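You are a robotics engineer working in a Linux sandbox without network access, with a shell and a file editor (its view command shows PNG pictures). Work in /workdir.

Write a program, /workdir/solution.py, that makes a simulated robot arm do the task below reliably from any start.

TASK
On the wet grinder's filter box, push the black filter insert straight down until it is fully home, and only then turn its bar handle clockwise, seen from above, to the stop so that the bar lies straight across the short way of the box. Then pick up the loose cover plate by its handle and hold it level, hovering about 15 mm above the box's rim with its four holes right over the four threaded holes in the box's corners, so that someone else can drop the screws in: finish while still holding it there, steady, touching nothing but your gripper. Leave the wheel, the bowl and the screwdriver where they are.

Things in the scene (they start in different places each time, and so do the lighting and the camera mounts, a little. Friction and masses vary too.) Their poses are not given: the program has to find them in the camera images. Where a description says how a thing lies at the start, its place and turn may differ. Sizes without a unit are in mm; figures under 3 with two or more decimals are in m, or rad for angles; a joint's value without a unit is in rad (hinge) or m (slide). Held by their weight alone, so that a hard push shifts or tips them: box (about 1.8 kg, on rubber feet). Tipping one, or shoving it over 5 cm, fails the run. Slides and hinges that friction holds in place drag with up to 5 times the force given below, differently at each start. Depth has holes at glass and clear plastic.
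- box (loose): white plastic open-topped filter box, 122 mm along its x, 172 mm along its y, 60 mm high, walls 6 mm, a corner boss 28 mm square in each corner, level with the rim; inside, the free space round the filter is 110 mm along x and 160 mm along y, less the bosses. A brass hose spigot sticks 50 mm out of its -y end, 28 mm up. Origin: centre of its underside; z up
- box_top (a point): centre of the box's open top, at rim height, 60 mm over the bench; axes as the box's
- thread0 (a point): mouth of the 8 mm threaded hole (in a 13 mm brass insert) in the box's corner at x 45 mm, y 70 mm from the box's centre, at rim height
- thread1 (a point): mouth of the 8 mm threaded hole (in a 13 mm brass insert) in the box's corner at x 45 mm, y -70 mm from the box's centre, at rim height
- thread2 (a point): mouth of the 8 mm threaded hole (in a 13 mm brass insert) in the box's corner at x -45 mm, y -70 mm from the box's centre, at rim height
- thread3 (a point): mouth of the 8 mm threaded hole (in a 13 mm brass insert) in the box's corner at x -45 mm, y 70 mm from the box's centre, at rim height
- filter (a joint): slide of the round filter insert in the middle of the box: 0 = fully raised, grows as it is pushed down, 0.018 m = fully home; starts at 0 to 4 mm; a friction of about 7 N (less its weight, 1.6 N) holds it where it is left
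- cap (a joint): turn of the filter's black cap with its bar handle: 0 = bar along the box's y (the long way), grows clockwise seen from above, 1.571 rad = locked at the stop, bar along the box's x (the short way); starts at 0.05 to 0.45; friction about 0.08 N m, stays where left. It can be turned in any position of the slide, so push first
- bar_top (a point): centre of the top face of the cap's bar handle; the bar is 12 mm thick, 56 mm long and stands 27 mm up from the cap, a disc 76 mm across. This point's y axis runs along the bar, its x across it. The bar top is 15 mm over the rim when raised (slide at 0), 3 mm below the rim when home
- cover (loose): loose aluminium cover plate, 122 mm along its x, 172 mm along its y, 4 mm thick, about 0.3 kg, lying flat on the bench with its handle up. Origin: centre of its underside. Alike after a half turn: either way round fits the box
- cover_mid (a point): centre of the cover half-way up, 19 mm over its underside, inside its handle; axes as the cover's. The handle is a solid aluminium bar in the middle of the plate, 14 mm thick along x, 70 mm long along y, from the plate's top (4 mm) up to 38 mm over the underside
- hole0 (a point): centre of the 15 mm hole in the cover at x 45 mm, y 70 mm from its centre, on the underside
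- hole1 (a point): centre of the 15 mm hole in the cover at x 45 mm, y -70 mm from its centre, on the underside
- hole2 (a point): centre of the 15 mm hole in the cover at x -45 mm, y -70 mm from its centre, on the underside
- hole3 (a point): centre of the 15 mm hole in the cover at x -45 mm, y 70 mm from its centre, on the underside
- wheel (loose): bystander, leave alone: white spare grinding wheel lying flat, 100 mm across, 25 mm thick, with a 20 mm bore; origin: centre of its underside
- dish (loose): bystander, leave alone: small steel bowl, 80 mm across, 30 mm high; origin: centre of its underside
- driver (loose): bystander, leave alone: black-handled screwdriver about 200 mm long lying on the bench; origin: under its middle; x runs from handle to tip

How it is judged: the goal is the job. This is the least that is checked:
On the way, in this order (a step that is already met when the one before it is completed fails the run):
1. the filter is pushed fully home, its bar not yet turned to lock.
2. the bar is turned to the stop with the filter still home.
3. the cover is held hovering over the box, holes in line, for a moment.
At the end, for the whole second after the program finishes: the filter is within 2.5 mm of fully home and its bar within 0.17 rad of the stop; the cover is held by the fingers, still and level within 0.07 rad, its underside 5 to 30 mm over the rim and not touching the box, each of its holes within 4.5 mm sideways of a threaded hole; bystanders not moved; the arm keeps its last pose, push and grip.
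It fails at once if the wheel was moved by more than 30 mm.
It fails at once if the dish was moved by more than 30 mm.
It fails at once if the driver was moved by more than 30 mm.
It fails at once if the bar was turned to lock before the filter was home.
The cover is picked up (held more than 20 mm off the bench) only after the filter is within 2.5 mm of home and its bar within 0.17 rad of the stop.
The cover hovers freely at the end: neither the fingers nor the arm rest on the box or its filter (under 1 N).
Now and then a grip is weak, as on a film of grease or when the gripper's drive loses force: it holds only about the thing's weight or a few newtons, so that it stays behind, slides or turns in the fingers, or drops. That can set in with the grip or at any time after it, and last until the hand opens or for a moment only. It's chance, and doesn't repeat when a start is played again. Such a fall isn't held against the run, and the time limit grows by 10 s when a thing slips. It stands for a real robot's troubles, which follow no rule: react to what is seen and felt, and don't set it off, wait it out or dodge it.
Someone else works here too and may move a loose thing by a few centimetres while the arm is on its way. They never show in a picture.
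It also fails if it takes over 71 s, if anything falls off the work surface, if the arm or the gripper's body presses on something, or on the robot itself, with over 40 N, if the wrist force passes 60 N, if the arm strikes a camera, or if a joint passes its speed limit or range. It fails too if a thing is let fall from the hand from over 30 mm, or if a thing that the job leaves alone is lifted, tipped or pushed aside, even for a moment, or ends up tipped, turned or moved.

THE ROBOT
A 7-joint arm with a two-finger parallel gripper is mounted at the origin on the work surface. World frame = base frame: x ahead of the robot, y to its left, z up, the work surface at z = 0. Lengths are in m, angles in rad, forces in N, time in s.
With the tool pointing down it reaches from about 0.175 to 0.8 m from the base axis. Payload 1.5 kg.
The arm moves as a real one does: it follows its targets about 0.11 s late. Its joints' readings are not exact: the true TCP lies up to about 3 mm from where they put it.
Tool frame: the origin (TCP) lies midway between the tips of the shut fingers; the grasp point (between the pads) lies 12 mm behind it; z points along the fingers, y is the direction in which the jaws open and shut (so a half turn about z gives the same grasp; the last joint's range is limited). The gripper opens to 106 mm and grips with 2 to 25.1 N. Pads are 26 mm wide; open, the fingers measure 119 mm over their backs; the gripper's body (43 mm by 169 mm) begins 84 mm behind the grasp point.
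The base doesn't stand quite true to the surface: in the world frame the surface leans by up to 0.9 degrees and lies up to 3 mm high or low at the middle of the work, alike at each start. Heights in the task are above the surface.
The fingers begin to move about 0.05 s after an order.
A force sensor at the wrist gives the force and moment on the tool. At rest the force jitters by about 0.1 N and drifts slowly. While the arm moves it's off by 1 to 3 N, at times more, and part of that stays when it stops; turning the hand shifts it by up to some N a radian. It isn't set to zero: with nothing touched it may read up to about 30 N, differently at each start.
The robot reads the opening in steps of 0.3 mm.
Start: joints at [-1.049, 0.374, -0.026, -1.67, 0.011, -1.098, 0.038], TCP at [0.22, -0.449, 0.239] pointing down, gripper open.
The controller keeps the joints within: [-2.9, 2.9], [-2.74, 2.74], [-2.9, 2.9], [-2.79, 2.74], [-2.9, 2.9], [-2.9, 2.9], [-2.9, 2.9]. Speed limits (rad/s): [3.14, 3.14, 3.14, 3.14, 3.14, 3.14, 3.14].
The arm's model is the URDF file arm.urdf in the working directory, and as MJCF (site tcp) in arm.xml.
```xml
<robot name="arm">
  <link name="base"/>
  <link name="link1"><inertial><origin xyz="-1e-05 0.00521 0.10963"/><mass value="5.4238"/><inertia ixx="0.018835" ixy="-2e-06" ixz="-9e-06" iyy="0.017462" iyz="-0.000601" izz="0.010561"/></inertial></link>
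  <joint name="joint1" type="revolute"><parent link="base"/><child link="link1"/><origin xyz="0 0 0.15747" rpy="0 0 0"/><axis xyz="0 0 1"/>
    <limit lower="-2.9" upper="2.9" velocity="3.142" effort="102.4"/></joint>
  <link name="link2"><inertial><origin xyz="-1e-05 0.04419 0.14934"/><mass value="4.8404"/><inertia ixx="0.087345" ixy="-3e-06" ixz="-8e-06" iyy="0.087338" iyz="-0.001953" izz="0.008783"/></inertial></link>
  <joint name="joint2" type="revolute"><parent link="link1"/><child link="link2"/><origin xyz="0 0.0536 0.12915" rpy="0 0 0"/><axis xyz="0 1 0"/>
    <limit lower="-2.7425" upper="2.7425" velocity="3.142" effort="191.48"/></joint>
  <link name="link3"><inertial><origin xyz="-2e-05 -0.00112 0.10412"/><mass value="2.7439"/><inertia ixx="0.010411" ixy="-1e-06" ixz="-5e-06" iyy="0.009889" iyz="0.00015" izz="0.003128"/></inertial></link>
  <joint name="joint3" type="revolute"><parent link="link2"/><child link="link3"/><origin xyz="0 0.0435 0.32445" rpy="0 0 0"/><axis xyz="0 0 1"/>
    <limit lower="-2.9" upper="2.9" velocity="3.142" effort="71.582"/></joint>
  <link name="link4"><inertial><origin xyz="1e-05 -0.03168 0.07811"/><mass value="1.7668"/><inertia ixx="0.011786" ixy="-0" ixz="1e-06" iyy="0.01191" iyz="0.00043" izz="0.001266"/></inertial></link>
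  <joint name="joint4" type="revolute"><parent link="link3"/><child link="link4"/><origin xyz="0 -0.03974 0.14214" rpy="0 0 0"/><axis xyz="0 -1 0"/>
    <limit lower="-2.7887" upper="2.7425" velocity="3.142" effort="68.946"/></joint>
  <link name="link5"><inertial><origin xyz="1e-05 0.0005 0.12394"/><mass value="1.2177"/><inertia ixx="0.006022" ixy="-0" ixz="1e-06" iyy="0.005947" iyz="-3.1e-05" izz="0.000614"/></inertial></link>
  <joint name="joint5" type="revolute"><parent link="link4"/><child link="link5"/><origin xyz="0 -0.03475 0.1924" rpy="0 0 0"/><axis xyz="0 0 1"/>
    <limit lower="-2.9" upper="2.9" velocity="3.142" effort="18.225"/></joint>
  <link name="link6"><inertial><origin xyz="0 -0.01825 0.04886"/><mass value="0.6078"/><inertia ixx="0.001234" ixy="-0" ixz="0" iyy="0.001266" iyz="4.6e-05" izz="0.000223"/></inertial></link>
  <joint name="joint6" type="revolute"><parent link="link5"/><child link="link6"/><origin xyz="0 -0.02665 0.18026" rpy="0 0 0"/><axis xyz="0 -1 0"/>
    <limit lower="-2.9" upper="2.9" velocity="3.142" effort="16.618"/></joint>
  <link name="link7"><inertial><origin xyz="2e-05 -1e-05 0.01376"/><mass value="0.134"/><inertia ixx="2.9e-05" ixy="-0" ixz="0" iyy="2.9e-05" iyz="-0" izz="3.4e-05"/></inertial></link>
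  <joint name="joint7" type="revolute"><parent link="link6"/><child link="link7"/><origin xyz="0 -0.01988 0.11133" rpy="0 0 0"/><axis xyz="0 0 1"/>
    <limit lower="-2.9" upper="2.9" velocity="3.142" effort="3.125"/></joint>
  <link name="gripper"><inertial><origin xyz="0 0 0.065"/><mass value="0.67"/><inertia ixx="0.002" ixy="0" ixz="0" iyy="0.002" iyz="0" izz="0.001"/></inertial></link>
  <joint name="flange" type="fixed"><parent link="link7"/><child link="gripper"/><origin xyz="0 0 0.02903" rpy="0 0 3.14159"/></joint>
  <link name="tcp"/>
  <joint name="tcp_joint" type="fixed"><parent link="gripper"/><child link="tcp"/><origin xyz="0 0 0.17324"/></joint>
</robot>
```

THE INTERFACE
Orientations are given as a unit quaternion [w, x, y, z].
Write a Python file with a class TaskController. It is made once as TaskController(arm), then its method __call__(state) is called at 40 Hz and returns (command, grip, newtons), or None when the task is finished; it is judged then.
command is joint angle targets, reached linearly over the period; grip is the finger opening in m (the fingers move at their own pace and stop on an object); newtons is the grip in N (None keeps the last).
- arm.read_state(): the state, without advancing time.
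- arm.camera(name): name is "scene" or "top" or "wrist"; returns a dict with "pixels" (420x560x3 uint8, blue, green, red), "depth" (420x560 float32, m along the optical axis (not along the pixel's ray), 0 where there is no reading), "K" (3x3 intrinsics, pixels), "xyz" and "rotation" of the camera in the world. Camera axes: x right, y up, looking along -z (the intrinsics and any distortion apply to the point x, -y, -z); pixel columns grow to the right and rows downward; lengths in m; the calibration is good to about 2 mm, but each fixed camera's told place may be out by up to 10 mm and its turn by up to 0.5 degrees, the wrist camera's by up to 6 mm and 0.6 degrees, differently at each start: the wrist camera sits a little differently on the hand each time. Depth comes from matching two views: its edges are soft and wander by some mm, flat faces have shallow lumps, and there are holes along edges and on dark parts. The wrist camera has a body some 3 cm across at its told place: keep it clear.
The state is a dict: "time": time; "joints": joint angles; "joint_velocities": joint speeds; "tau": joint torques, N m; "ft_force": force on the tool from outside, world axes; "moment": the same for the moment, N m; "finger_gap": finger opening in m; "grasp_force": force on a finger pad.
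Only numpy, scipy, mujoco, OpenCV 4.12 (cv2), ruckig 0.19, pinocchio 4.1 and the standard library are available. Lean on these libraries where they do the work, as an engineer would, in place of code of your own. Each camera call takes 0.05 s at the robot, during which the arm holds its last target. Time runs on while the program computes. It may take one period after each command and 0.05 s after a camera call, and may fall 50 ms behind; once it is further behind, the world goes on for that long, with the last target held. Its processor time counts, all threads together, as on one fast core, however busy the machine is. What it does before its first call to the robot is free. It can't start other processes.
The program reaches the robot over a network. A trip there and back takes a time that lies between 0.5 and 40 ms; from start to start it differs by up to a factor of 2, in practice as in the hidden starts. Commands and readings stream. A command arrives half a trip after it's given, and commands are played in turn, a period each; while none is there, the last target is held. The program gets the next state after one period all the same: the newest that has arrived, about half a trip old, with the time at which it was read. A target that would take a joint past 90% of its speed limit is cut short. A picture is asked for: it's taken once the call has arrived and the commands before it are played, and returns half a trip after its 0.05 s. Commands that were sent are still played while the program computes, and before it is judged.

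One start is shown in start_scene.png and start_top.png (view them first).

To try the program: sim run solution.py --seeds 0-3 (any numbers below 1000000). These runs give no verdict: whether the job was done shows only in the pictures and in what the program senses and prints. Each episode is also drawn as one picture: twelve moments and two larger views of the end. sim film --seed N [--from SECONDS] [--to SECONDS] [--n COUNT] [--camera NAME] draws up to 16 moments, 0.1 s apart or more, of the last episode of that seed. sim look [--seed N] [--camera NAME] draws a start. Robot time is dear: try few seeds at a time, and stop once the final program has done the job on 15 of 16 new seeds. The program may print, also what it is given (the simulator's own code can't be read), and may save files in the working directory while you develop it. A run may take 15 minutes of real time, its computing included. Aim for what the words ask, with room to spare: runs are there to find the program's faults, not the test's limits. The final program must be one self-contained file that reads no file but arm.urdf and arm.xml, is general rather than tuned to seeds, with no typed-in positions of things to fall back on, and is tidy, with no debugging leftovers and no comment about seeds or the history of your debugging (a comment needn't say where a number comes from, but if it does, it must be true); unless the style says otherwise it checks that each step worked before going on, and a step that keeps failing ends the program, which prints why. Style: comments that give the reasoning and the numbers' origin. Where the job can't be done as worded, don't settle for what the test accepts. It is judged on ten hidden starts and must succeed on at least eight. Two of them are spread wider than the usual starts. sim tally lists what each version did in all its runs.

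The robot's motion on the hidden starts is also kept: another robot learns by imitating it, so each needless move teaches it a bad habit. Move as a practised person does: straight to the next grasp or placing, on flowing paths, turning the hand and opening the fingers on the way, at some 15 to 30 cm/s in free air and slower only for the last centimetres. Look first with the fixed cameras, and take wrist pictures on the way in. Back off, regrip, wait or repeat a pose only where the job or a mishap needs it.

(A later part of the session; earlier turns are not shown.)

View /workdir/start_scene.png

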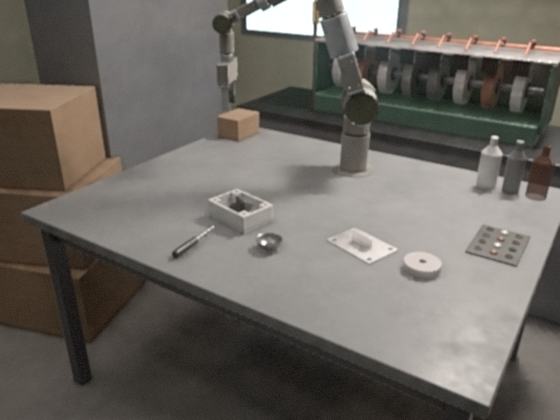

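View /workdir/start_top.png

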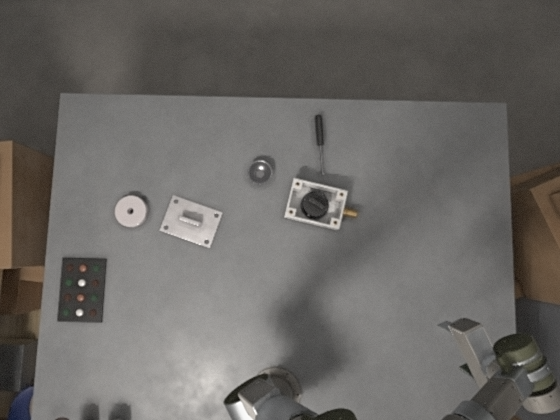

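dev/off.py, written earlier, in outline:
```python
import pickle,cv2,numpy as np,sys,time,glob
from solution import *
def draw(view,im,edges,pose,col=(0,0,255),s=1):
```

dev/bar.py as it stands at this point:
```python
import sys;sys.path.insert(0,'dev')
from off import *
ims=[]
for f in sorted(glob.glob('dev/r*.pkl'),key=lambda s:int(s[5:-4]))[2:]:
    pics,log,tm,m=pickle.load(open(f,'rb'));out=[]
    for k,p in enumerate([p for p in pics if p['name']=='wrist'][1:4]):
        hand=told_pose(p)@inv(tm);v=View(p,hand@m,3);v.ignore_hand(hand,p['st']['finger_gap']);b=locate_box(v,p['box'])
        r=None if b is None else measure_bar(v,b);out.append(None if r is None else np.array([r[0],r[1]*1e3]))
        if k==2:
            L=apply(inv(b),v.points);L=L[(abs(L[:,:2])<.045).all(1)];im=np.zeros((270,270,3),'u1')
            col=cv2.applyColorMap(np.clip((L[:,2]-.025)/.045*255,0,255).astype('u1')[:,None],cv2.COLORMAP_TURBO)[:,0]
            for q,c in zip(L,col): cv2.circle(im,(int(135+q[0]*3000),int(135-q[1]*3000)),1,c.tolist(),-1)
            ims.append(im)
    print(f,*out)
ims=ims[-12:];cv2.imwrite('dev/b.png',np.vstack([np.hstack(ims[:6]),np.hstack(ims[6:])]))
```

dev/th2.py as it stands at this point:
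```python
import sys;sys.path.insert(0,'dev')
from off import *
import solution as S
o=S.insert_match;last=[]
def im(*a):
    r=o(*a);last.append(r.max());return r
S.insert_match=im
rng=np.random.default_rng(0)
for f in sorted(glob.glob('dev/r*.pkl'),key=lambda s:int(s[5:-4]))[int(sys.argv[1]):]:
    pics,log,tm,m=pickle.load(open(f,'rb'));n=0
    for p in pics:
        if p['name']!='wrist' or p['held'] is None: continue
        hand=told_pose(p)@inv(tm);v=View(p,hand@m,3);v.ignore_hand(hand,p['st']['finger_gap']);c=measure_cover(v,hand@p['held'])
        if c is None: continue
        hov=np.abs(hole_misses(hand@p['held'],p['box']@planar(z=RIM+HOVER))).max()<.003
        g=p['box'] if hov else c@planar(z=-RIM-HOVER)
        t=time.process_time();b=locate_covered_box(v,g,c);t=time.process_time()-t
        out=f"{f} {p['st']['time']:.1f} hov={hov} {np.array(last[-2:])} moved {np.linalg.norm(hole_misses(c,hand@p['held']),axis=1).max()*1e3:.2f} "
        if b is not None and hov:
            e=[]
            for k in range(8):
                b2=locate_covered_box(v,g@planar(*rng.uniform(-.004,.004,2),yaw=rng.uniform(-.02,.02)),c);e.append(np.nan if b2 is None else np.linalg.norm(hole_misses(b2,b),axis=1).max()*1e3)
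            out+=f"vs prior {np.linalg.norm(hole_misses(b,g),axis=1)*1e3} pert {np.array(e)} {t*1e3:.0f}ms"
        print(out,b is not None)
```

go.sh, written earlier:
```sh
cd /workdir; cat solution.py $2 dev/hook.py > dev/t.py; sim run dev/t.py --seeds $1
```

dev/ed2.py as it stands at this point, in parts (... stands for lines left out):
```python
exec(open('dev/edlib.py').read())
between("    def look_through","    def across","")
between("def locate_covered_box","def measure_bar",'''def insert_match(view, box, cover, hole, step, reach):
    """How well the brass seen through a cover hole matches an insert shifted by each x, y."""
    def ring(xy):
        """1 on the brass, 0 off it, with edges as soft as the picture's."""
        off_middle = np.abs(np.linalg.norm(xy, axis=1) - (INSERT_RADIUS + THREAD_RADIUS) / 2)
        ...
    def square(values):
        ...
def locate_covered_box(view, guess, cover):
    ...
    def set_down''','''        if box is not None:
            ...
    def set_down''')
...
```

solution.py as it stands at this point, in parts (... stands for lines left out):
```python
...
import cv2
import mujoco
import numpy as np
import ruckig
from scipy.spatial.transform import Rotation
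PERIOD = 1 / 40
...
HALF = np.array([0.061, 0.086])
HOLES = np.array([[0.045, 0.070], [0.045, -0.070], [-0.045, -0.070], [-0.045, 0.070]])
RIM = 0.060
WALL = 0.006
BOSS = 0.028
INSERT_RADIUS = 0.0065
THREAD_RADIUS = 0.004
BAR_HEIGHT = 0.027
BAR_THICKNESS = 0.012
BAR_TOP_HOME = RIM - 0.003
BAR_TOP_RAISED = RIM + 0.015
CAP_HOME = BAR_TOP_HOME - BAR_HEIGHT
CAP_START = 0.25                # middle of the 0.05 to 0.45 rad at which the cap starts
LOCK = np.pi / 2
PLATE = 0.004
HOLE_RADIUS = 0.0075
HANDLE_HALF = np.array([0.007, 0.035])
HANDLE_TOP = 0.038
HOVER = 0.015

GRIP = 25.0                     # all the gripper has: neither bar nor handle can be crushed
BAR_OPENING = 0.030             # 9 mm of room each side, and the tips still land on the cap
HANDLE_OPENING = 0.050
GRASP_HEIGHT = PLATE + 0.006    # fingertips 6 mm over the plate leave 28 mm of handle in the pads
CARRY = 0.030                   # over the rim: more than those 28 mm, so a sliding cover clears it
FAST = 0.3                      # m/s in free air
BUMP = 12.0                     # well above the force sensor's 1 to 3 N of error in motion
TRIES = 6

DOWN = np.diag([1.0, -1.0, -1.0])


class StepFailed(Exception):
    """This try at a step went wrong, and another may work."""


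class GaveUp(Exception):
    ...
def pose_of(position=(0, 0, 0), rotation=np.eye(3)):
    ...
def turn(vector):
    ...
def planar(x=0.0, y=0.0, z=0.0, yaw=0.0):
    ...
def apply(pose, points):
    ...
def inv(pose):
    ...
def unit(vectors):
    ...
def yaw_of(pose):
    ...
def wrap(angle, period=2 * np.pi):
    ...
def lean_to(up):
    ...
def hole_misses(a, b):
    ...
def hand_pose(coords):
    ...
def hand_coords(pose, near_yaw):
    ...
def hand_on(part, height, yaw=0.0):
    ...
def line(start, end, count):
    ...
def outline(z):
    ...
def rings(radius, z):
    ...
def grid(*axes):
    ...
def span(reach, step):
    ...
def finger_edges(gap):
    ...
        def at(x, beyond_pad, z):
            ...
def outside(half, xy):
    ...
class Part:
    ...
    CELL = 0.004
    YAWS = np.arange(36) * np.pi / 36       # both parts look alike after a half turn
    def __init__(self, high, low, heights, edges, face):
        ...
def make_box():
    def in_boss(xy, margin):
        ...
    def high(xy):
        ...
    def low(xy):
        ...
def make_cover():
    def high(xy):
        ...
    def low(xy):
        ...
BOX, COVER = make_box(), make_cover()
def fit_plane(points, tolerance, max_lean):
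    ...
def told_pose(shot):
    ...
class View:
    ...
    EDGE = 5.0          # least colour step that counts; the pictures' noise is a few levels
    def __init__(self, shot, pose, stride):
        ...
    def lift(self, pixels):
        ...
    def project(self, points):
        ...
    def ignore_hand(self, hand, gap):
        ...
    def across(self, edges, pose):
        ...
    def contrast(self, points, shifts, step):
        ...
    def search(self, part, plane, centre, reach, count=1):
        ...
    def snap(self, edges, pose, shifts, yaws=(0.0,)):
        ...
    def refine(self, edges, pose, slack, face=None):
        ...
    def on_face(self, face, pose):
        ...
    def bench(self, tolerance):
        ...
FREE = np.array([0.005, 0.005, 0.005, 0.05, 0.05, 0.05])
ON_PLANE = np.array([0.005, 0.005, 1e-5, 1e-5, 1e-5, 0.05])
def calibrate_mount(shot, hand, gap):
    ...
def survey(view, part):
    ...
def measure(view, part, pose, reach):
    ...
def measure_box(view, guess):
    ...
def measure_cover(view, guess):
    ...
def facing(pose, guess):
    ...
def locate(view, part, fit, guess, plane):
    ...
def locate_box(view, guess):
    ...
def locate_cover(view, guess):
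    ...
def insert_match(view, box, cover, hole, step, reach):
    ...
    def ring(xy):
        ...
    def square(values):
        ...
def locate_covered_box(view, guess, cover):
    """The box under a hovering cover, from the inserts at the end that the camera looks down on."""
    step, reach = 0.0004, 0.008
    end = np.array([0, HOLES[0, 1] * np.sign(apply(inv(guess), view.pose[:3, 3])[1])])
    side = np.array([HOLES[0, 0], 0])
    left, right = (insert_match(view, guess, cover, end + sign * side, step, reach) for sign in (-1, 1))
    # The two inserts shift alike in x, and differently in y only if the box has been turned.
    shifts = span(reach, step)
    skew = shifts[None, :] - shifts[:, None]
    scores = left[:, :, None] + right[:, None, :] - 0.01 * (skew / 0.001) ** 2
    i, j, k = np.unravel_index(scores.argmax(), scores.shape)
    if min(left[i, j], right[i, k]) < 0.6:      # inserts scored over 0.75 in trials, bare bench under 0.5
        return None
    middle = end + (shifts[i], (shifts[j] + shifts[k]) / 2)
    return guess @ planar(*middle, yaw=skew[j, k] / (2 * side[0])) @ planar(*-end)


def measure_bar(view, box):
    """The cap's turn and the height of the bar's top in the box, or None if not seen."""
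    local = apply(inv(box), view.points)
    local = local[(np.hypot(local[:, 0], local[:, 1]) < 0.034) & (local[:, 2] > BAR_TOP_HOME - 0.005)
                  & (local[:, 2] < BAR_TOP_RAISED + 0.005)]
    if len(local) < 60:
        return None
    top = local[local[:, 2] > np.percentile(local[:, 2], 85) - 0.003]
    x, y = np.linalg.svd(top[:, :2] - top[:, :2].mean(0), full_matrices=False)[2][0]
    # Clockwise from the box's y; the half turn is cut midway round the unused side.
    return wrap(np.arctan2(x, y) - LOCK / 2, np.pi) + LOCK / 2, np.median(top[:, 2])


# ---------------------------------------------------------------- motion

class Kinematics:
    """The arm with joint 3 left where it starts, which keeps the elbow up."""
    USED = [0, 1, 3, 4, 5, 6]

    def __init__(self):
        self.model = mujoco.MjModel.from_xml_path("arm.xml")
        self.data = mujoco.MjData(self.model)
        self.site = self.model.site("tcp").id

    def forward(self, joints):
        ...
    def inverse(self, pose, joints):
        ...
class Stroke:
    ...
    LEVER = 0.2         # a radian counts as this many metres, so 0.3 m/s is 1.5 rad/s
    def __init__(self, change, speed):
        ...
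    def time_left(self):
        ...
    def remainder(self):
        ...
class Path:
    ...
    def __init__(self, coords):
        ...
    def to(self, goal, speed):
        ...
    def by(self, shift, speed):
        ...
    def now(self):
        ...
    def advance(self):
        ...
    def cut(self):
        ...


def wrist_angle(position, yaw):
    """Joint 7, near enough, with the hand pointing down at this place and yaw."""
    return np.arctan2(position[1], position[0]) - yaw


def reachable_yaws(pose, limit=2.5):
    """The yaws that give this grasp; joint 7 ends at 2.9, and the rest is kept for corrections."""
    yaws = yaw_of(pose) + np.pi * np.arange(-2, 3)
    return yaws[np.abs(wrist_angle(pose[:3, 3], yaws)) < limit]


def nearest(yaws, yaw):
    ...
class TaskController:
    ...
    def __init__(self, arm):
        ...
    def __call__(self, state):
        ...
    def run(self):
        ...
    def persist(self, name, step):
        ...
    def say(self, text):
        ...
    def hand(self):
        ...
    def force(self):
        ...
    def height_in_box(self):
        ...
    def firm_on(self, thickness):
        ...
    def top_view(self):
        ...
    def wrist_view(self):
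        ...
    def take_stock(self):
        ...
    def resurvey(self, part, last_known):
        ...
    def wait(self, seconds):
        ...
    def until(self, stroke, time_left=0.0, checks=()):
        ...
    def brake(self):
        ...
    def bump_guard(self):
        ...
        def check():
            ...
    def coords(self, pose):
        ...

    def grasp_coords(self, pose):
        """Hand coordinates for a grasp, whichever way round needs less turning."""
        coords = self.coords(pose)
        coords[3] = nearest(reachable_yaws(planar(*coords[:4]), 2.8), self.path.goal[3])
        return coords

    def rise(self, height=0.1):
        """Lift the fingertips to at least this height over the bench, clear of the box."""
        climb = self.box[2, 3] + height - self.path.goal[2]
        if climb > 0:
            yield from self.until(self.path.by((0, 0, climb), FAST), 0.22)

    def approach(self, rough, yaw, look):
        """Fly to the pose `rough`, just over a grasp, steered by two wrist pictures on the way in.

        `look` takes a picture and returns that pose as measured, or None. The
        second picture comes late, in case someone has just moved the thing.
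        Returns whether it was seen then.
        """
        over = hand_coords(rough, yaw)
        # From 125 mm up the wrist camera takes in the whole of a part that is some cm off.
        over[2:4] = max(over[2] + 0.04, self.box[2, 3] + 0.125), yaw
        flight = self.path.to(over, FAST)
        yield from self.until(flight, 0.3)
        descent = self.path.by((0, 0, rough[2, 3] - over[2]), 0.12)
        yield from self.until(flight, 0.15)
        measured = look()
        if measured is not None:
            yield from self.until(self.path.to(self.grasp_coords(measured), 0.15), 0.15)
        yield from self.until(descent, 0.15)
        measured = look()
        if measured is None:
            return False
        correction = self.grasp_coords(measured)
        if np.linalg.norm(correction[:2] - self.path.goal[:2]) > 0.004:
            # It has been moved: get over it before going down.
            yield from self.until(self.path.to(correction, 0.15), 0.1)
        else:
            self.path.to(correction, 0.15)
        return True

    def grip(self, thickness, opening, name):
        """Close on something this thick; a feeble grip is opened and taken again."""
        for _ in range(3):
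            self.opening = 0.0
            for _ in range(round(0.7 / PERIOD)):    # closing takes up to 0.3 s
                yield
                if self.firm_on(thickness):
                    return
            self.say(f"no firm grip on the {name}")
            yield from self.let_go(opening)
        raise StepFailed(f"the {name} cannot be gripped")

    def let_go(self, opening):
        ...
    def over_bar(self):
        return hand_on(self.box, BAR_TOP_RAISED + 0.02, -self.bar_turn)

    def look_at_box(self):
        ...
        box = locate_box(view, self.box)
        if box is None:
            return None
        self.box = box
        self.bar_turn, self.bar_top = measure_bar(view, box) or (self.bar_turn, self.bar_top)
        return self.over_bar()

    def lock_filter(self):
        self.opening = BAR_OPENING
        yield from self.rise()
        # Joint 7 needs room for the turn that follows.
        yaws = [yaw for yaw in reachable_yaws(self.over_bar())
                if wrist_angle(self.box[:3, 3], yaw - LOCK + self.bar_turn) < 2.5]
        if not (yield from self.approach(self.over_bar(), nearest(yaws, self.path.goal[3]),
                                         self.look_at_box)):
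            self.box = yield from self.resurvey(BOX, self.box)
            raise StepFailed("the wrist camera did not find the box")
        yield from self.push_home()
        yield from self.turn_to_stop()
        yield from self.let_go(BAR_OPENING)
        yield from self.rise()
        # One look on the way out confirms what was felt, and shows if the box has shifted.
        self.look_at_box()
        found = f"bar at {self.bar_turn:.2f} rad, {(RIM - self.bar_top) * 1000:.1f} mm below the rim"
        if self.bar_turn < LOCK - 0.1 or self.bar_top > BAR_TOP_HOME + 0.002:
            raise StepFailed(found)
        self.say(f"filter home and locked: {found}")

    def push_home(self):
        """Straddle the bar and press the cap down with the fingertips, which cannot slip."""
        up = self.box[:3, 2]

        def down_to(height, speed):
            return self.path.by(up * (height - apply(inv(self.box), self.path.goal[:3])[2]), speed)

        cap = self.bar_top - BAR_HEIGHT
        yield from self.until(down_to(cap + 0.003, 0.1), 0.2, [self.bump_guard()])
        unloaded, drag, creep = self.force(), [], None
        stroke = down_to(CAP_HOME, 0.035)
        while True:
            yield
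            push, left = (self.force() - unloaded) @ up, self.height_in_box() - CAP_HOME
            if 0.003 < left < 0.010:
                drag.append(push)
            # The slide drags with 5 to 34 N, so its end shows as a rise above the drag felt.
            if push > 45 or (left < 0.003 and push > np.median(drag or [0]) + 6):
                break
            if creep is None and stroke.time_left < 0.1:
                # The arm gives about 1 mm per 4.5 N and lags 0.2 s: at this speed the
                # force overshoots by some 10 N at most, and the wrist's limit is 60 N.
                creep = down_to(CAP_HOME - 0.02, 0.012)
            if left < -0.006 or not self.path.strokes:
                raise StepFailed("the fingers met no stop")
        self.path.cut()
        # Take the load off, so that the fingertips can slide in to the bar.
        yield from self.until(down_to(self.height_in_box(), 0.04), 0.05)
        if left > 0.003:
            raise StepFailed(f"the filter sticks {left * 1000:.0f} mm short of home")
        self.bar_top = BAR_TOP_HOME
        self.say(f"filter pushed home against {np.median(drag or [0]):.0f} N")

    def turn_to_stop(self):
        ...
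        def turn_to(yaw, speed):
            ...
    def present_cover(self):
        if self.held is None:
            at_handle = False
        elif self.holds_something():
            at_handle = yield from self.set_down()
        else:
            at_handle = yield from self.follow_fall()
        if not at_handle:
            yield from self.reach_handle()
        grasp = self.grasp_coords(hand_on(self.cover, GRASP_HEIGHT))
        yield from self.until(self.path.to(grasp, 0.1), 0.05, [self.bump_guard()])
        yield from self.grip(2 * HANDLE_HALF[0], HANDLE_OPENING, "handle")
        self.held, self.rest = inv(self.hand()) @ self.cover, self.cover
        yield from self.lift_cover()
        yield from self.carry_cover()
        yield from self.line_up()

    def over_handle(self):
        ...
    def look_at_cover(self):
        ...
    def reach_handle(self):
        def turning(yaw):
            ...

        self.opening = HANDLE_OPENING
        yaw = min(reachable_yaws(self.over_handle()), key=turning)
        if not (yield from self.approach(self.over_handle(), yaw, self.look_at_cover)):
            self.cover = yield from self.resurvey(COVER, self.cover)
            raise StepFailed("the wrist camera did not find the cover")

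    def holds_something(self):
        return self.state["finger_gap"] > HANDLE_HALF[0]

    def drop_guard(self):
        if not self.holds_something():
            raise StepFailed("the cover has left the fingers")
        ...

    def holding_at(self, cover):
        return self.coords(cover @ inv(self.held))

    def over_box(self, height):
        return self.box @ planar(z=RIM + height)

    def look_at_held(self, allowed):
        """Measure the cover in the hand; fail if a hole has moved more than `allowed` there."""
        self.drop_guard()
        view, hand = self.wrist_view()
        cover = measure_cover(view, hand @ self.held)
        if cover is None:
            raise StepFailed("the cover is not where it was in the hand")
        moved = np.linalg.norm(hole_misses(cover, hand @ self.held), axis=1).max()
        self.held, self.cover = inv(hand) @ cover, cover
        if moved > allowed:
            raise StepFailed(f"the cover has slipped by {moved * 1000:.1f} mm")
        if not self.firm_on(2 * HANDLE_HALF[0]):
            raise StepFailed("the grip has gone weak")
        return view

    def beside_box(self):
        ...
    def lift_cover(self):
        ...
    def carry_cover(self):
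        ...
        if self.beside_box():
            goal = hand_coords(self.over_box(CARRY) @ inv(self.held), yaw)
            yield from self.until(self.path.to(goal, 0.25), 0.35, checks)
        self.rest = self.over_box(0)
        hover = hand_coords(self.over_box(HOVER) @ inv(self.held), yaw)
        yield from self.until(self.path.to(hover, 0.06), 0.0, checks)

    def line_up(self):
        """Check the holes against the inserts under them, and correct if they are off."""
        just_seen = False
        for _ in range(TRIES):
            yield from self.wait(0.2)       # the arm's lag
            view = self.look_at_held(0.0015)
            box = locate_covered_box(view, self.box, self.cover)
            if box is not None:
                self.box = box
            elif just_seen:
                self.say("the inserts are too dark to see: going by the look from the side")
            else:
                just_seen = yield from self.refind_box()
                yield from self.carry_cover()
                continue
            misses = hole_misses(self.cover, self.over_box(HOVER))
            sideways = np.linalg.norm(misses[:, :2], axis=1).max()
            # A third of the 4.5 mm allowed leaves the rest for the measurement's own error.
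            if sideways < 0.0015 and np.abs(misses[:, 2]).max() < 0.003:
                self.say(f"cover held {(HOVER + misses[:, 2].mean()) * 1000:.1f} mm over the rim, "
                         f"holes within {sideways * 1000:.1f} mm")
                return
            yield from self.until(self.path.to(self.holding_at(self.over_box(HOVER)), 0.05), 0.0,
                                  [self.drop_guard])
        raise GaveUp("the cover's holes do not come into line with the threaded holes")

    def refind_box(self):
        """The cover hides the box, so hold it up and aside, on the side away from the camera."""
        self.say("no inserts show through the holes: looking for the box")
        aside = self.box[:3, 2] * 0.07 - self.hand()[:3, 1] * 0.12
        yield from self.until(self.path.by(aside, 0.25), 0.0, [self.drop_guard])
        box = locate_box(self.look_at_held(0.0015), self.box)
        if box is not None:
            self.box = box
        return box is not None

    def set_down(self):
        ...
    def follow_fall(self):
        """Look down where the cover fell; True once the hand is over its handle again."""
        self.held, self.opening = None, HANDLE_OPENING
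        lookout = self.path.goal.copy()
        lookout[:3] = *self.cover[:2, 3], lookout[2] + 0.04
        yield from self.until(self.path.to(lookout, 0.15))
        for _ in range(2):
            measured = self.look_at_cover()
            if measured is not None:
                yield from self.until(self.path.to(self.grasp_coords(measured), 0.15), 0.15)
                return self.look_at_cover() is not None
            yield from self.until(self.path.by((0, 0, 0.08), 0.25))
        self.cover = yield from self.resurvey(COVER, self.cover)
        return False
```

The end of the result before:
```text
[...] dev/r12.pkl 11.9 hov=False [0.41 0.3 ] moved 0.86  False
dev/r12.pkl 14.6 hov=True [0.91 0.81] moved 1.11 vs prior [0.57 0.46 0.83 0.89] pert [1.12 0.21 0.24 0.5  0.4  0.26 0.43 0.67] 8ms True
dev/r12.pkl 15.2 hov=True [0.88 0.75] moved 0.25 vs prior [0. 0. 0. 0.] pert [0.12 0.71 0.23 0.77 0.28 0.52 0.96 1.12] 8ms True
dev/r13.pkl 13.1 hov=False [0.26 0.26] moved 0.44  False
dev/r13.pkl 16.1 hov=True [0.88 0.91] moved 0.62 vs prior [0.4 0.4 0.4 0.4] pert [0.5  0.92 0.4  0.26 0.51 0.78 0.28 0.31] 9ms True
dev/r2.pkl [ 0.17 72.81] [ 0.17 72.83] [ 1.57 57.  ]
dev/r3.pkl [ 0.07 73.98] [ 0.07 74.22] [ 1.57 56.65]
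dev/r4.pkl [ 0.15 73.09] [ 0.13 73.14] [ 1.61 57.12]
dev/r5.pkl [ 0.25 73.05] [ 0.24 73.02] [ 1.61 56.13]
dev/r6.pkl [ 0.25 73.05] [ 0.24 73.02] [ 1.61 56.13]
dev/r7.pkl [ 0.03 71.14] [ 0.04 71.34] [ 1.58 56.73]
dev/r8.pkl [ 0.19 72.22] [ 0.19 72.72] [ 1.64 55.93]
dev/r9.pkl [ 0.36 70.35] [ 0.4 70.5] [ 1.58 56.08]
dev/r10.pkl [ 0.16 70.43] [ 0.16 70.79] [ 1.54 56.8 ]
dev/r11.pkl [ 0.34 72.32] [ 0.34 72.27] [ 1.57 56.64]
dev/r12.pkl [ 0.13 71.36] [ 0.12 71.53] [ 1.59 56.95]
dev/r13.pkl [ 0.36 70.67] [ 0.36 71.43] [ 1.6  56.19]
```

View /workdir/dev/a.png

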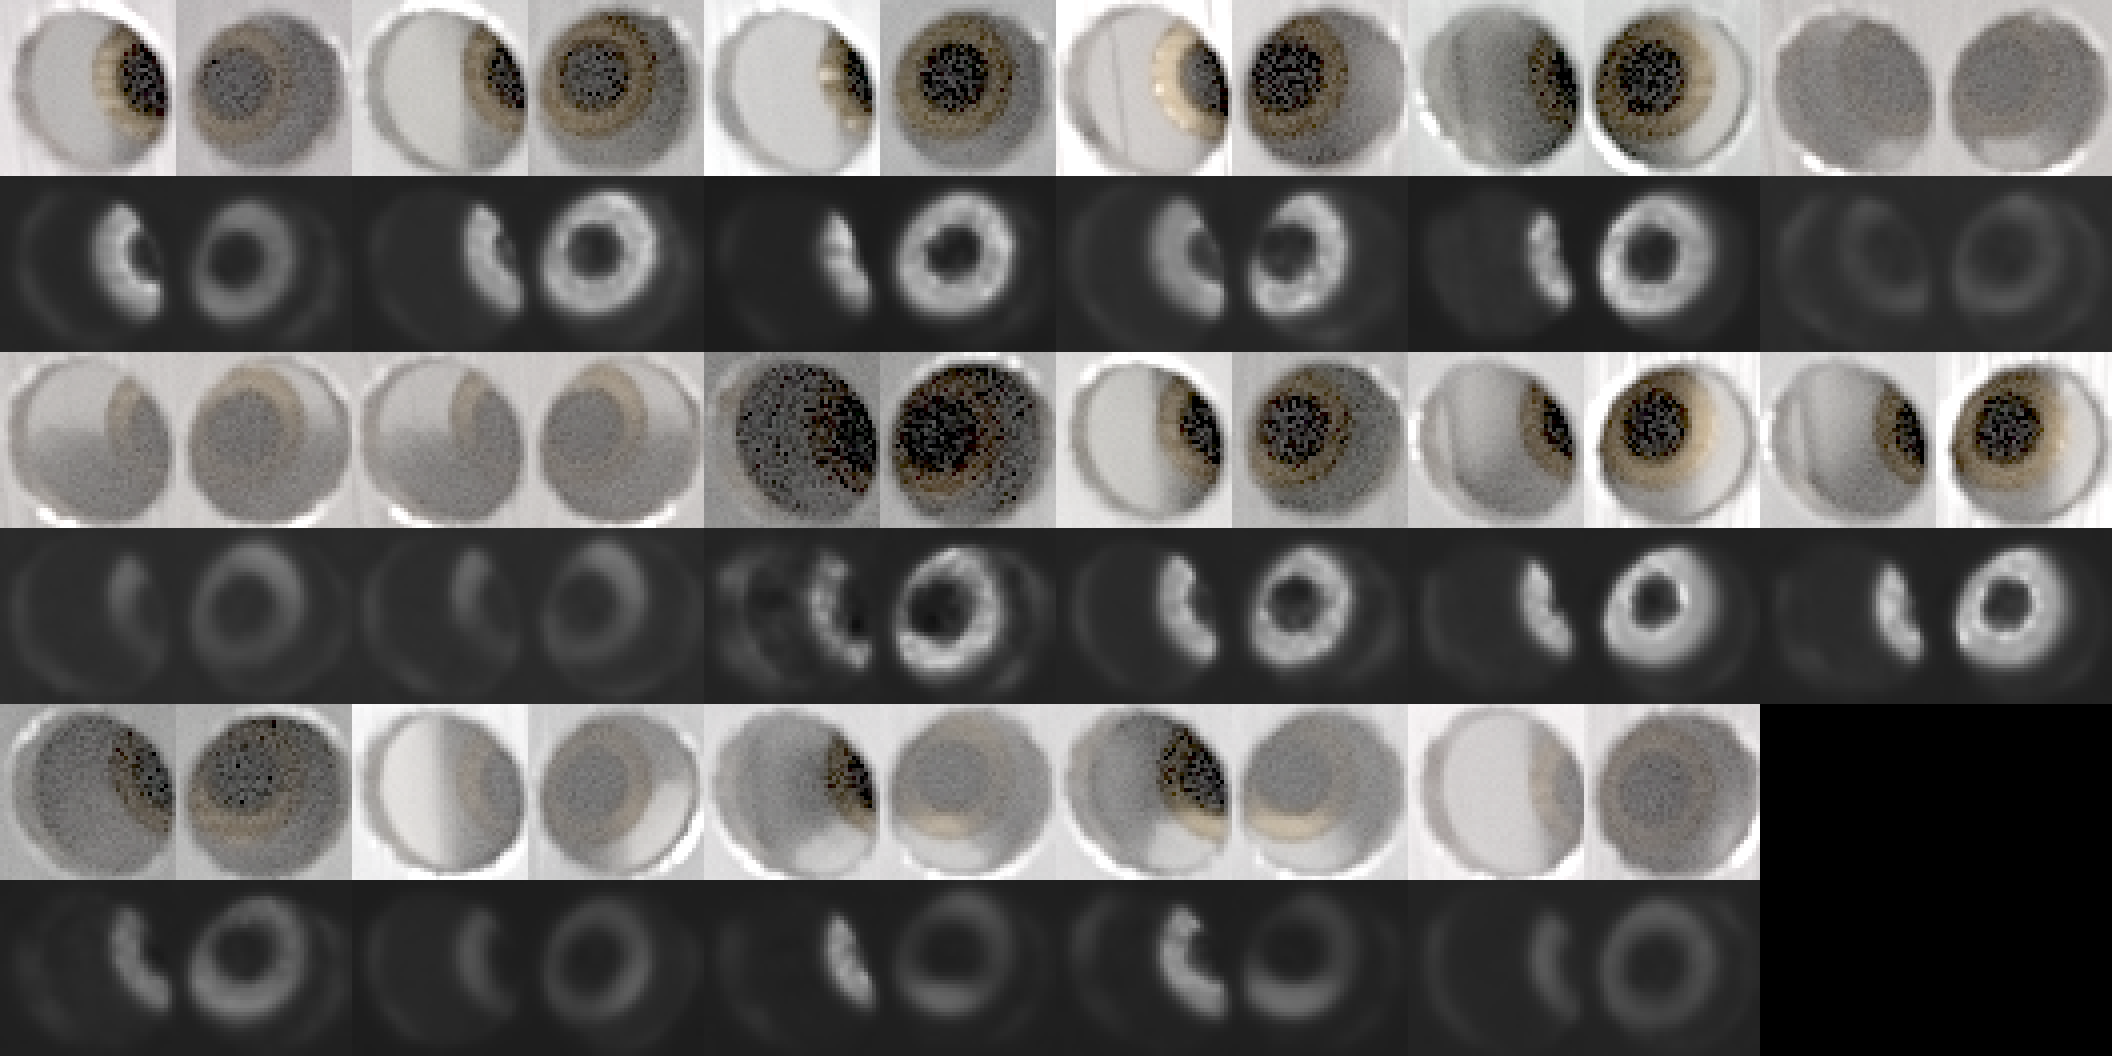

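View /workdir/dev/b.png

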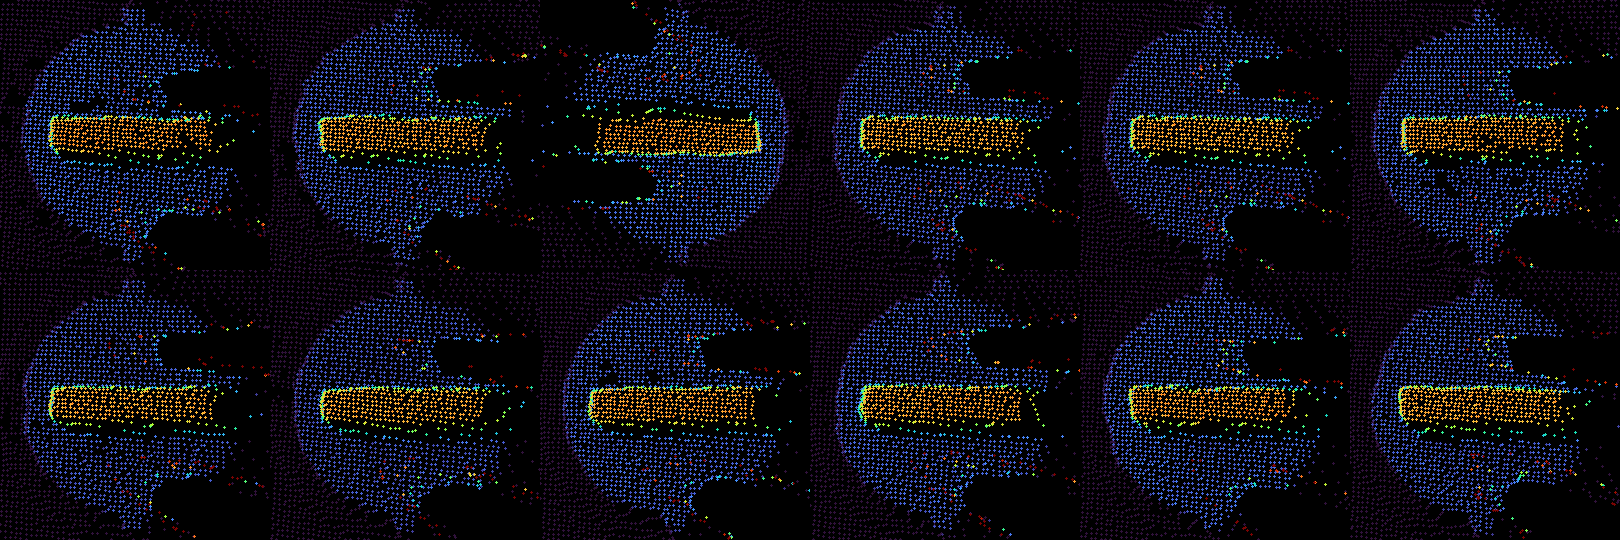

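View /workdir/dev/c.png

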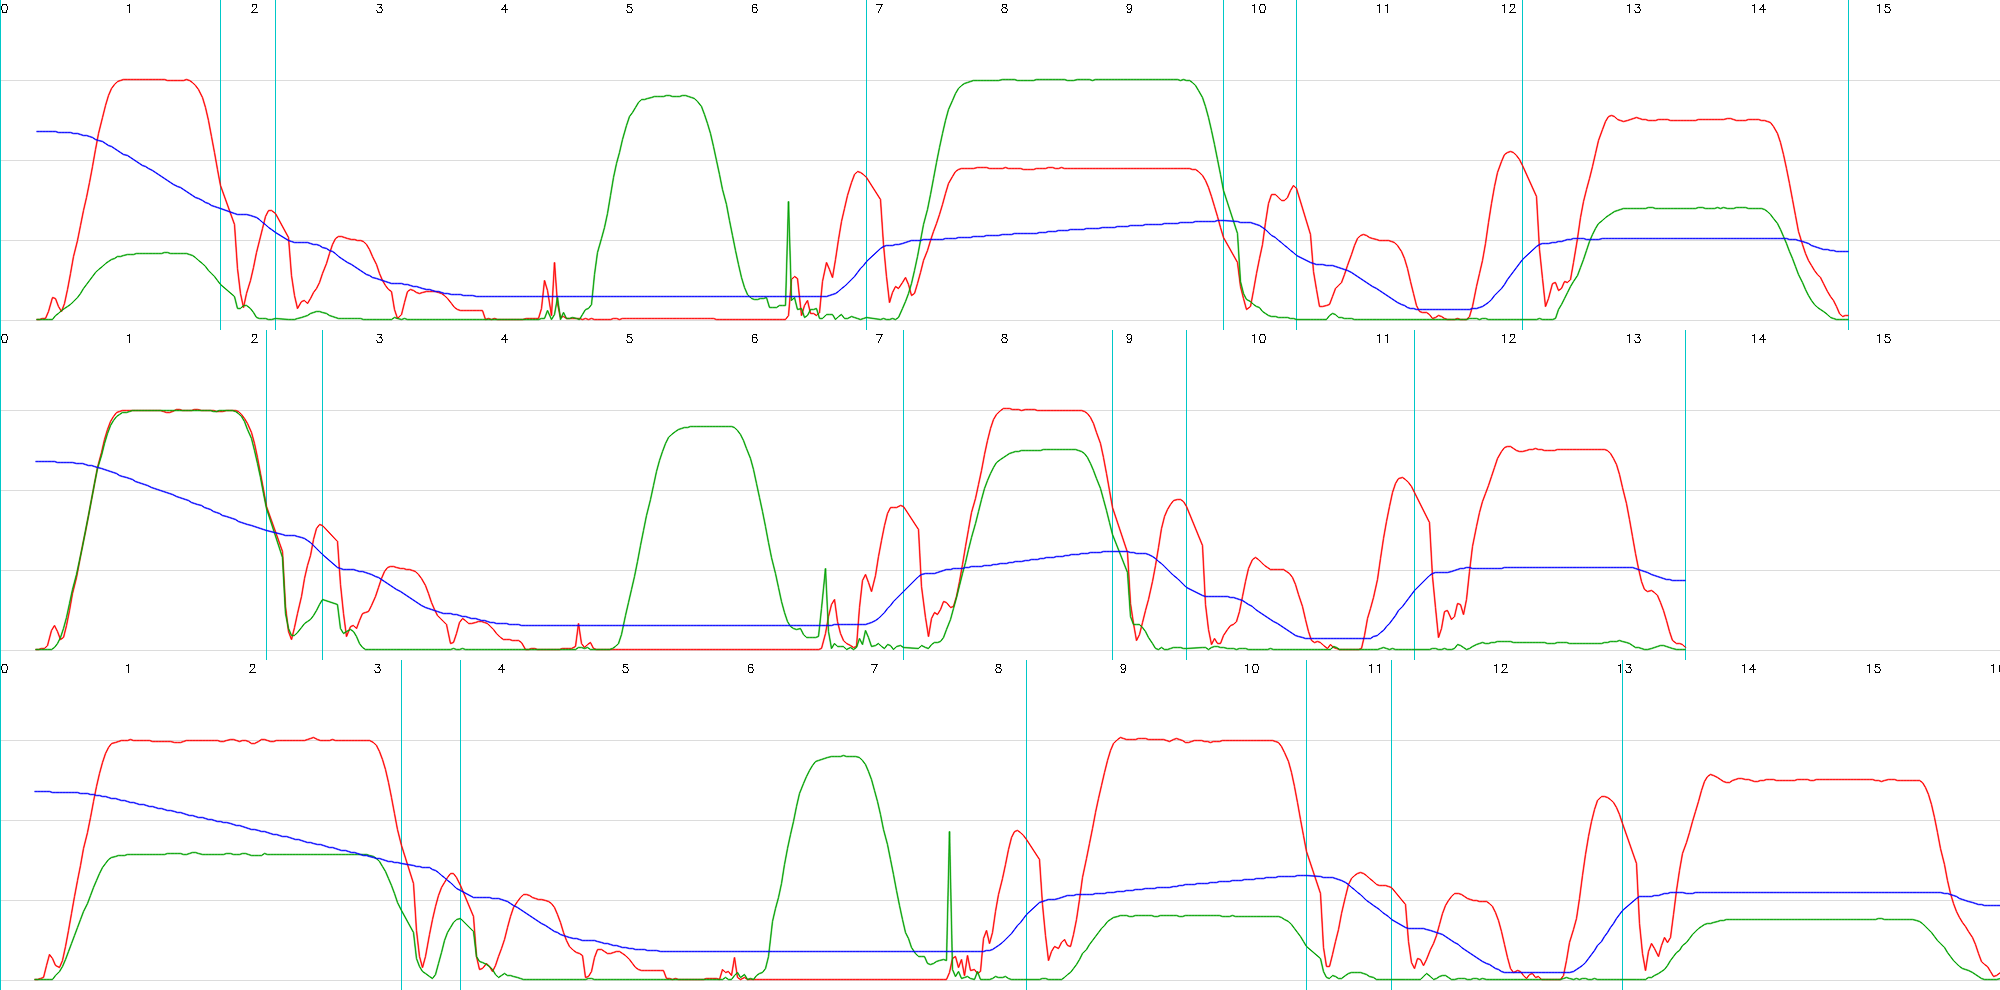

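```bash
cd /workdir; cat > dev/trig.py <<'E'
import sys;sys.path.insert(0,'dev')
from off import *
for n,t in((1,3.4),(4,10.1),(6,8.9),(10,8.0),(12,8.7)):
    pics,log,tm,m=pickle.load(open(f'dev/r{n}.pkl','rb'));c0=pics[2]['cover'];c1=[p for p in pics if p['held'] is not None][0];c1=[p for p in pics if p['held'] is None][-1]['cover']
    st=min(log,key=lambda l:abs(l[0]['time']-t))[0];d=kin.forward(st['joints'])[:3,3]-c0[:3,3];print(n,np.linalg.norm(d).round(3),d,show(c0),show(c1))
E
python3 dev/trig.py
```

```text
1 0.301 [ 0.04 -0.29  0.07] [499.51 153.19  10.11  79.51   0.51  -0.41] [487.53 182.45   5.35  79.03   0.48  -0.38]
4 0.188 [-0.01  0.14  0.12] [ 522.05 -223.19    3.93   32.1     0.43   -0.77] [ 533.82 -207.23    1.48   31.94    0.35   -0.07]
6 0.205 [-0.05 -0.17  0.11] [583.97 169.85   4.09 -54.35   0.45  -0.68] [557.55 155.39   3.49 -54.18  -0.21  -0.65]
10 0.293 [-0.11 -0.26  0.09] [608.84 227.91  15.28  -9.24   0.08  -0.85] [585.   195.65   4.11  -9.25   0.55  -0.45]
12 0.275 [ 0.05 -0.25  0.11] [488.4  237.34   1.8   -5.66   0.49  -0.42] [514.67 241.35   5.58  -5.59   0.62  -0.71]
```

```bash
cd /workdir; cat > dev/ed3.py <<'E'
exec(open('dev/edlib.py').read())
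rep("HANDLE_OPENING = 0.050","HANDLE_OPENING = 0.080          # still clears a handle that is nudged 3 cm at the last moment")
rep("TRIES = 6","SLIP = 0.002                    # a firmly held cover measured alike to 1.1 mm in trials\nTRIES = 6")
between("    if min(left[i, j], right[i, k]) < 0.6","    middle = end",'''    # Bare bench scored up to 0.5 in trials, the insert under the camera 0.75 or more.
    # Of the other insert only a sliver may show.
    if max(left[i, j], right[i, k]) < 0.65 or min(left[i, j], right[i, k]) < 0.35:
        return None
''')
between("def measure_bar","# ---------------------------------------------------------------- motion",'''def measure_bar(view, box):
    """The cap's turn and the height of the bar's top in the box, or None if not seen."""
    local = apply(inv(box), view.points)
    local = local[(np.hypot(local[:, 0], local[:, 1]) < 0.030) & (local[:, 2] > BAR_TOP_HOME - 0.005)
                  & (local[:, 2] < BAR_TOP_RAISED + 0.005)]
    if len(local) < 60:
        return None
    top = local[np.abs(local[:, 2] - np.median(local[:, 2])) < 0.003]
    # Stray readings along the fingers' edges would tilt a line fit, so keep to the fullest strip.
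    turns = LOCK / 2 + span(np.pi / 2, 0.02)
    within = np.abs(top[:, :2] @ [np.cos(turns), -np.sin(turns)]) < BAR_THICKNESS / 2 + 0.002
    top = top[within[:, within.sum(0).argmax()]]
    if len(top) < 60:
        return None
    x, y = np.linalg.svd(top[:, :2] - top[:, :2].mean(0), full_matrices=False)[2][0]
    # Clockwise from the box's y; the half turn is cut midway round the unused side.
    return wrap(np.arctan2(x, y) - LOCK / 2, np.pi) + LOCK / 2, np.median(top[:, 2])


''')
between("    def rise(self","    def grip(self",'''    def rise(self, height=CLEAR):
        """Lift the fingertips to at least this height over the bench."""
        climb = self.box[2, 3] + height - self.path.goal[2]
        if climb > 0:
            yield from self.until(self.path.by((0, 0, climb), FAST), BLEND)

    def approach(self, rough, yaw, look):
        """Fly to the pose `rough`, just over a grasp, corrected by a wrist picture on the way in.

        `look` takes the picture and returns that pose as measured, or None.
        A picture checks the arm for 0.1 s, so there is only one, as the flight
        curves into the descent: late enough to catch a thing that someone has
        just moved. Returns whether the thing was seen.
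        """
        over = hand_coords(rough, yaw)
        over[2:4] = max(over[2] + 0.035, self.box[2, 3] + CLEAR), yaw
        flight = self.path.to(over, FAST)
        yield from self.until(flight, BLEND)
        descent = self.path.by((0, 0, rough[2, 3] - over[2]), NEAR)
        yield from self.until(flight, 0.1)
        measured = look()
        if measured is None:
            yield from self.brake()
            return False
        yield from self.until(self.path.to(self.grasp_coords(measured), 0.15), BLEND)
        yield from self.until(descent, BLEND)
        return True

''')
rep("FAST = 0.3                      # m/s in free air\n",'''CLEAR = 0.105                   # fingertips' travelling height, 30 mm over the raised bar
FAST = 0.3                      # m/s in free air
NEAR = 0.1                      # m/s for the last centimetres
BLEND = 0.29                    # s a stroke takes to slow from NEAR; the next speeds up meanwhile
''')
rep("BAR_TOP_RAISED + 0.02, -self.bar_turn","BAR_TOP_RAISED + 0.01, -self.bar_turn")
between("    def lock_filter","    def push_home",'''    def lock_filter(self):
        def turning(yaw):
            """All the wrist has to turn in the job with this grasp, besides locking the bar."""
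            return abs(yaw - self.path.goal[3]) + self.plan_cover_yaw(yaw - angle)[0]

        self.opening, angle = BAR_OPENING, LOCK - self.bar_turn
        yield from self.rise()
        yaws = [yaw for yaw in reachable_yaws(self.over_bar())
                if wrist_angle(self.box[:3, 3], yaw - angle) < WRIST_RANGE]
        if not (yield from self.approach(self.over_bar(), min(yaws, key=turning), self.look_at_box)):
            self.box = yield from self.resurvey(BOX, self.box)
            raise StepFailed("the wrist camera did not find the box")
        yield from self.push_home()
        yield from self.turn_to_stop()
        yield from self.let_go(BAR_OPENING)
        self.confirm_lock()

    def confirm_lock(self):
        """Check what was felt against a picture of the released bar."""
        seen = measure_bar(self.wrist_view()[0], self.box)
        self.bar_turn, self.bar_top = seen or (self.bar_turn, self.bar_top)
        found = f"bar at {self.bar_turn:.2f} rad, {(RIM - self.bar_top) * 1000:.1f} mm below the rim"
        if self.bar_turn < LOCK - 0.1 or self.bar_top > BAR_TOP_HOME + 0.002:
            raise StepFailed(found)
        self.say(f"filter home and locked: {found if seen else 'by feel alone'}")

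''')
rep("down_to(cap + 0.003, 0.1), 0.2,","down_to(cap + 0.003, NEAR), 0.22,")
rep('''def reachable_yaws(pose, limit=2.5):
    """The yaws that give this grasp; joint 7 ends at 2.9, and the rest is kept for corrections."""''','''def reachable_yaws(pose, limit=WRIST_RANGE):
    """The yaws, half turns apart, that give this grasp with joint 7 within the limit."""''')
rep("DOWN = np.diag","WRIST_RANGE = 2.5               # joint 7 ends at 2.9; the rest is kept for corrections\nDOWN = np.diag")
between("        grasp = self.grasp_coords(hand_on(self.cover, GRASP_HEIGHT))","    def holds_something",'''        yield from self.grasp_handle()
        yield from self.lift_cover()
        yield from self.carry_cover()
        yield from self.line_up()

    def over_handle(self):
        return hand_on(self.cover, HANDLE_TOP + 0.01)

    def look_at_cover(self):
        cover = locate_cover(self.wrist_view()[0], self.cover)
        if cover is None:
            return None
        self.cover = cover
        return self.over_handle()

    def plan_cover_yaw(self, start):
        """The least turning from this yaw to the cover and on to the box, and the grasp's yaw."""
        finals = reachable_yaws(hand_on(self.box, 0))
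        return min((abs(yaw - start) + np.abs(finals - yaw).min(), yaw)
                   for yaw in reachable_yaws(self.over_handle()))

    def reach_handle(self):
        if self.opening == 0:
            yield from self.let_go(HANDLE_OPENING)
        yield from self.rise()
        self.opening, yaw = HANDLE_OPENING, self.plan_cover_yaw(self.path.goal[3])[1]
        if not (yield from self.approach(self.over_handle(), yaw, self.look_at_cover)):
            self.cover = yield from self.resurvey(COVER, self.cover)
            raise StepFailed("the wrist camera did not find the cover")

    def grasp_handle(self):
        grasp = self.grasp_coords(hand_on(self.cover, GRASP_HEIGHT))
        yield from self.until(self.path.to(grasp, NEAR), 0.15, [self.bump_guard()])
        yield from self.grip(2 * HANDLE_HALF[0], HANDLE_OPENING, "handle")
        # Closing centres and squares the cover, so only now is its place in the hand known.
        view, hand = self.wrist_view()
        cover = measure_cover(view, self.cover)
        if cover is None:
            raise StepFailed("the cover is not between the fingers")
        self.held, self.cover, self.rest = inv(hand) @ cover, cover, cover

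''')
between("    def look_at_held","    def line_up",'''    def look_at_held(self):
        """Measure the cover in the hand, and fail if it is not holding still there."""
        self.drop_guard()
        view, hand = self.wrist_view()
        cover = measure_cover(view, hand @ self.held)
        if cover is None:
            raise StepFailed("the cover is not where it was in the hand")
        moved = np.linalg.norm(hole_misses(cover, hand @ self.held), axis=1).max()
        self.held, self.cover = inv(hand) @ cover, cover
        if moved > SLIP:
            raise StepFailed(f"the cover has slipped by {moved * 1000:.1f} mm")
        if not self.firm_on(2 * HANDLE_HALF[0]):
            raise StepFailed("the grip has gone weak")
        return view

    def on_box(self):
        """Whether the cover is on the rim or just over it, so that it need not be carried."""
        place = self.over_box(HOVER / 2)
        return np.abs(hole_misses(facing(self.cover, place), place)).max() < HOVER

    def lift_cover(self):
        if not self.on_box():
            lowest = apply(self.cover, outline(0)[:, :3])[:, 2].min()
            lift = self.path.by((0, 0, self.box[2, 3] + RIM + CARRY - lowest), 0.25)
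            # With this much of the lift left, the cover is already higher than the rim.
            yield from self.until(lift, BLEND, [self.drop_guard])

    def carry_cover(self):
        yaw = nearest(reachable_yaws(hand_on(self.box, 0), 2.7), self.path.goal[3])
        if np.cos(self.holding_at(self.box)[3] - yaw) < 0:
            self.box = self.box @ planar(yaw=np.pi)
        checks = [self.drop_guard, self.bump_guard()]
        if not self.on_box():
            flight = self.path.to(hand_coords(self.over_box(CARRY) @ inv(self.held), yaw), 0.25)
            # See that the grip has taken the weight while the cover can still be put back.
            yield from self.until(flight, flight.time_left - 0.15, checks)
            self.look_at_held()
            yield from self.until(flight, 0.35, checks)
        self.rest = self.over_box(0)
        hover = hand_coords(self.over_box(HOVER) @ inv(self.held), yaw)
        yield from self.until(self.path.to(hover, 0.06), 0.0, checks)

''')
s=s.replace("self.look_at_held(0.0015)","self.look_at_held()")
rep('''                yield from self.until(self.path.to(self.grasp_coords(measured), 0.15), 0.15)
                return self.look_at_cover() is not None
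''','''                # It may be leaning, so come in along its own axis, from 3 cm out.
                self.opening = BAR_OPENING + 0.02
                yield from self.until(self.path.to(self.grasp_coords(measured @ planar(z=-0.02)), 0.15), 0.1)
                return self.look_at_cover() is not None
'''.replace("                self.opening = BAR_OPENING + 0.02\n",""))
open('solution.py','w').write(s)
E
python3 dev/ed3.py; export OMP_NUM_THREADS=1; python3 dev/bar.py; python3 dev/th2.py 9 | head -4; bash dev/go.sh 9,10,13,17
```

```text
dev/r2.pkl [ 0.17 72.75] [ 0.18 72.73] [ 1.57 56.93]
dev/r3.pkl [ 0.07 73.89] [ 0.07 74.17] [ 1.57 56.6 ]
dev/r4.pkl [ 0.14 73.  ] [ 0.15 73.13] [ 1.59 57.02]
dev/r5.pkl [ 0.25 72.98] [ 0.23 72.98] [ 1.59 56.07]
dev/r6.pkl [ 0.25 72.98] [ 0.23 72.98] [ 1.59 56.07]
dev/r7.pkl [ 0.04 71.05] [ 0.04 71.3 ] [ 1.56 56.66]
dev/r8.pkl [ 0.19 72.2 ] [ 0.19 72.66] [ 1.58 55.82]
dev/r9.pkl [ 0.36 70.26] [ 0.4  70.47] [ 1.58 55.98]
dev/r10.pkl [ 0.16 70.41] [ 0.16 70.67] [ 1.56 56.69]
dev/r11.pkl [ 0.35 72.2 ] [ 0.34 72.2 ] [ 1.58 56.51]
dev/r12.pkl [ 0.13 71.33] [ 0.12 71.44] [ 1.58 56.86]
dev/r13.pkl [ 0.37 70.64] [ 0.36 71.37] [ 1.6  56.13]
dev/r9.pkl 12.7 hov=False [0.5  0.34] moved 0.73  False
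dev/r9.pkl 15.5 hov=True [0.64 0.9 ] moved 0.57 vs prior [0.4 0.4 0.4 0.4] pert [0.98 0.37 0.58 1.   0.32 0.75 1.11 0.23] 8ms True
dev/r9.pkl 16.6 hov=False [0.44 0.42] moved 0.26  False
dev/r9.pkl 18.1 hov=True [0.67 0.9 ] moved 0.37 vs prior [0.74 0.4  0.   0.62] pert [0.39 0.73 0.96 0.51 0.12 1.07 0.72 0.26] 8ms True
seed 9: ran (15.28 s, 0.12 s of it while the program computed)
  peaks (forces smoothed over 0.04 s; joint_speed as a share of its limit): {'wrist_N': 24.29, 'joint_speed': 0.45}; upsets: ['cover was moved 22 mm at 8.6 s']
  printed:
      4.6 s  filter pushed home against 11 N
      6.7 s  filter home and locked: bar at 1.61 rad, 3.6 mm below the rim
     13.9 s  cover held 15.7 mm over the rim, holes within 1.4 mm
    log 16
seed 10: ran (16.27 s, 0.12 s of it while the program computed)
  peaks (forces smoothed over 0.04 s; joint_speed as a share of its limit): {'wrist_N': 19.81, 'joint_speed': 0.45}
  printed:
      5.2 s  filter pushed home against 7 N
      7.3 s  filter home and locked: bar at 1.58 rad, 3.7 mm below the rim
     14.9 s  cover held 15.3 mm over the rim, holes within 0.7 mm
    log 14
seed 13: ran (14.83 s, 0.13 s of it while the program computed)
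  peaks (forces smoothed over 0.04 s; joint_speed as a share of its limit): {'wrist_N': 25.46, 'joint_speed': 0.57}; upsets: ['cover was moved 32 mm at 7.8 s']
  printed:
      4.3 s  filter pushed home against 10 N
      6.4 s  filter home and locked: bar at 1.58 rad, 3.7 mm below the rim
     13.4 s  cover held 14.6 mm over the rim, holes within 0.6 mm
    log 15
seed 17: ran (16.58 s, 0.11 s of it while the program computed)
  peaks (forces smoothed over 0.04 s; joint_speed as a share of its limit): {'wrist_N': 23.3, 'joint_speed': 0.47}
  printed:
      5.6 s  filter pushed home against 11 N
      7.8 s  filter home and locked: bar at 1.58 rad, 3.7 mm below the rim
     15.2 s  cover held 14.9 mm over the rim, holes within 1.1 mm
    log 17
seed 9 drawn, picture: /workdir/pics/film_27_9.png
seed 10 drawn, picture: /workdir/pics/film_27_10.png
seed 13 drawn, picture: /workdir/pics/film_27_13.png
seed 17 drawn, picture: /workdir/pics/film_27_17.png
4 run
```

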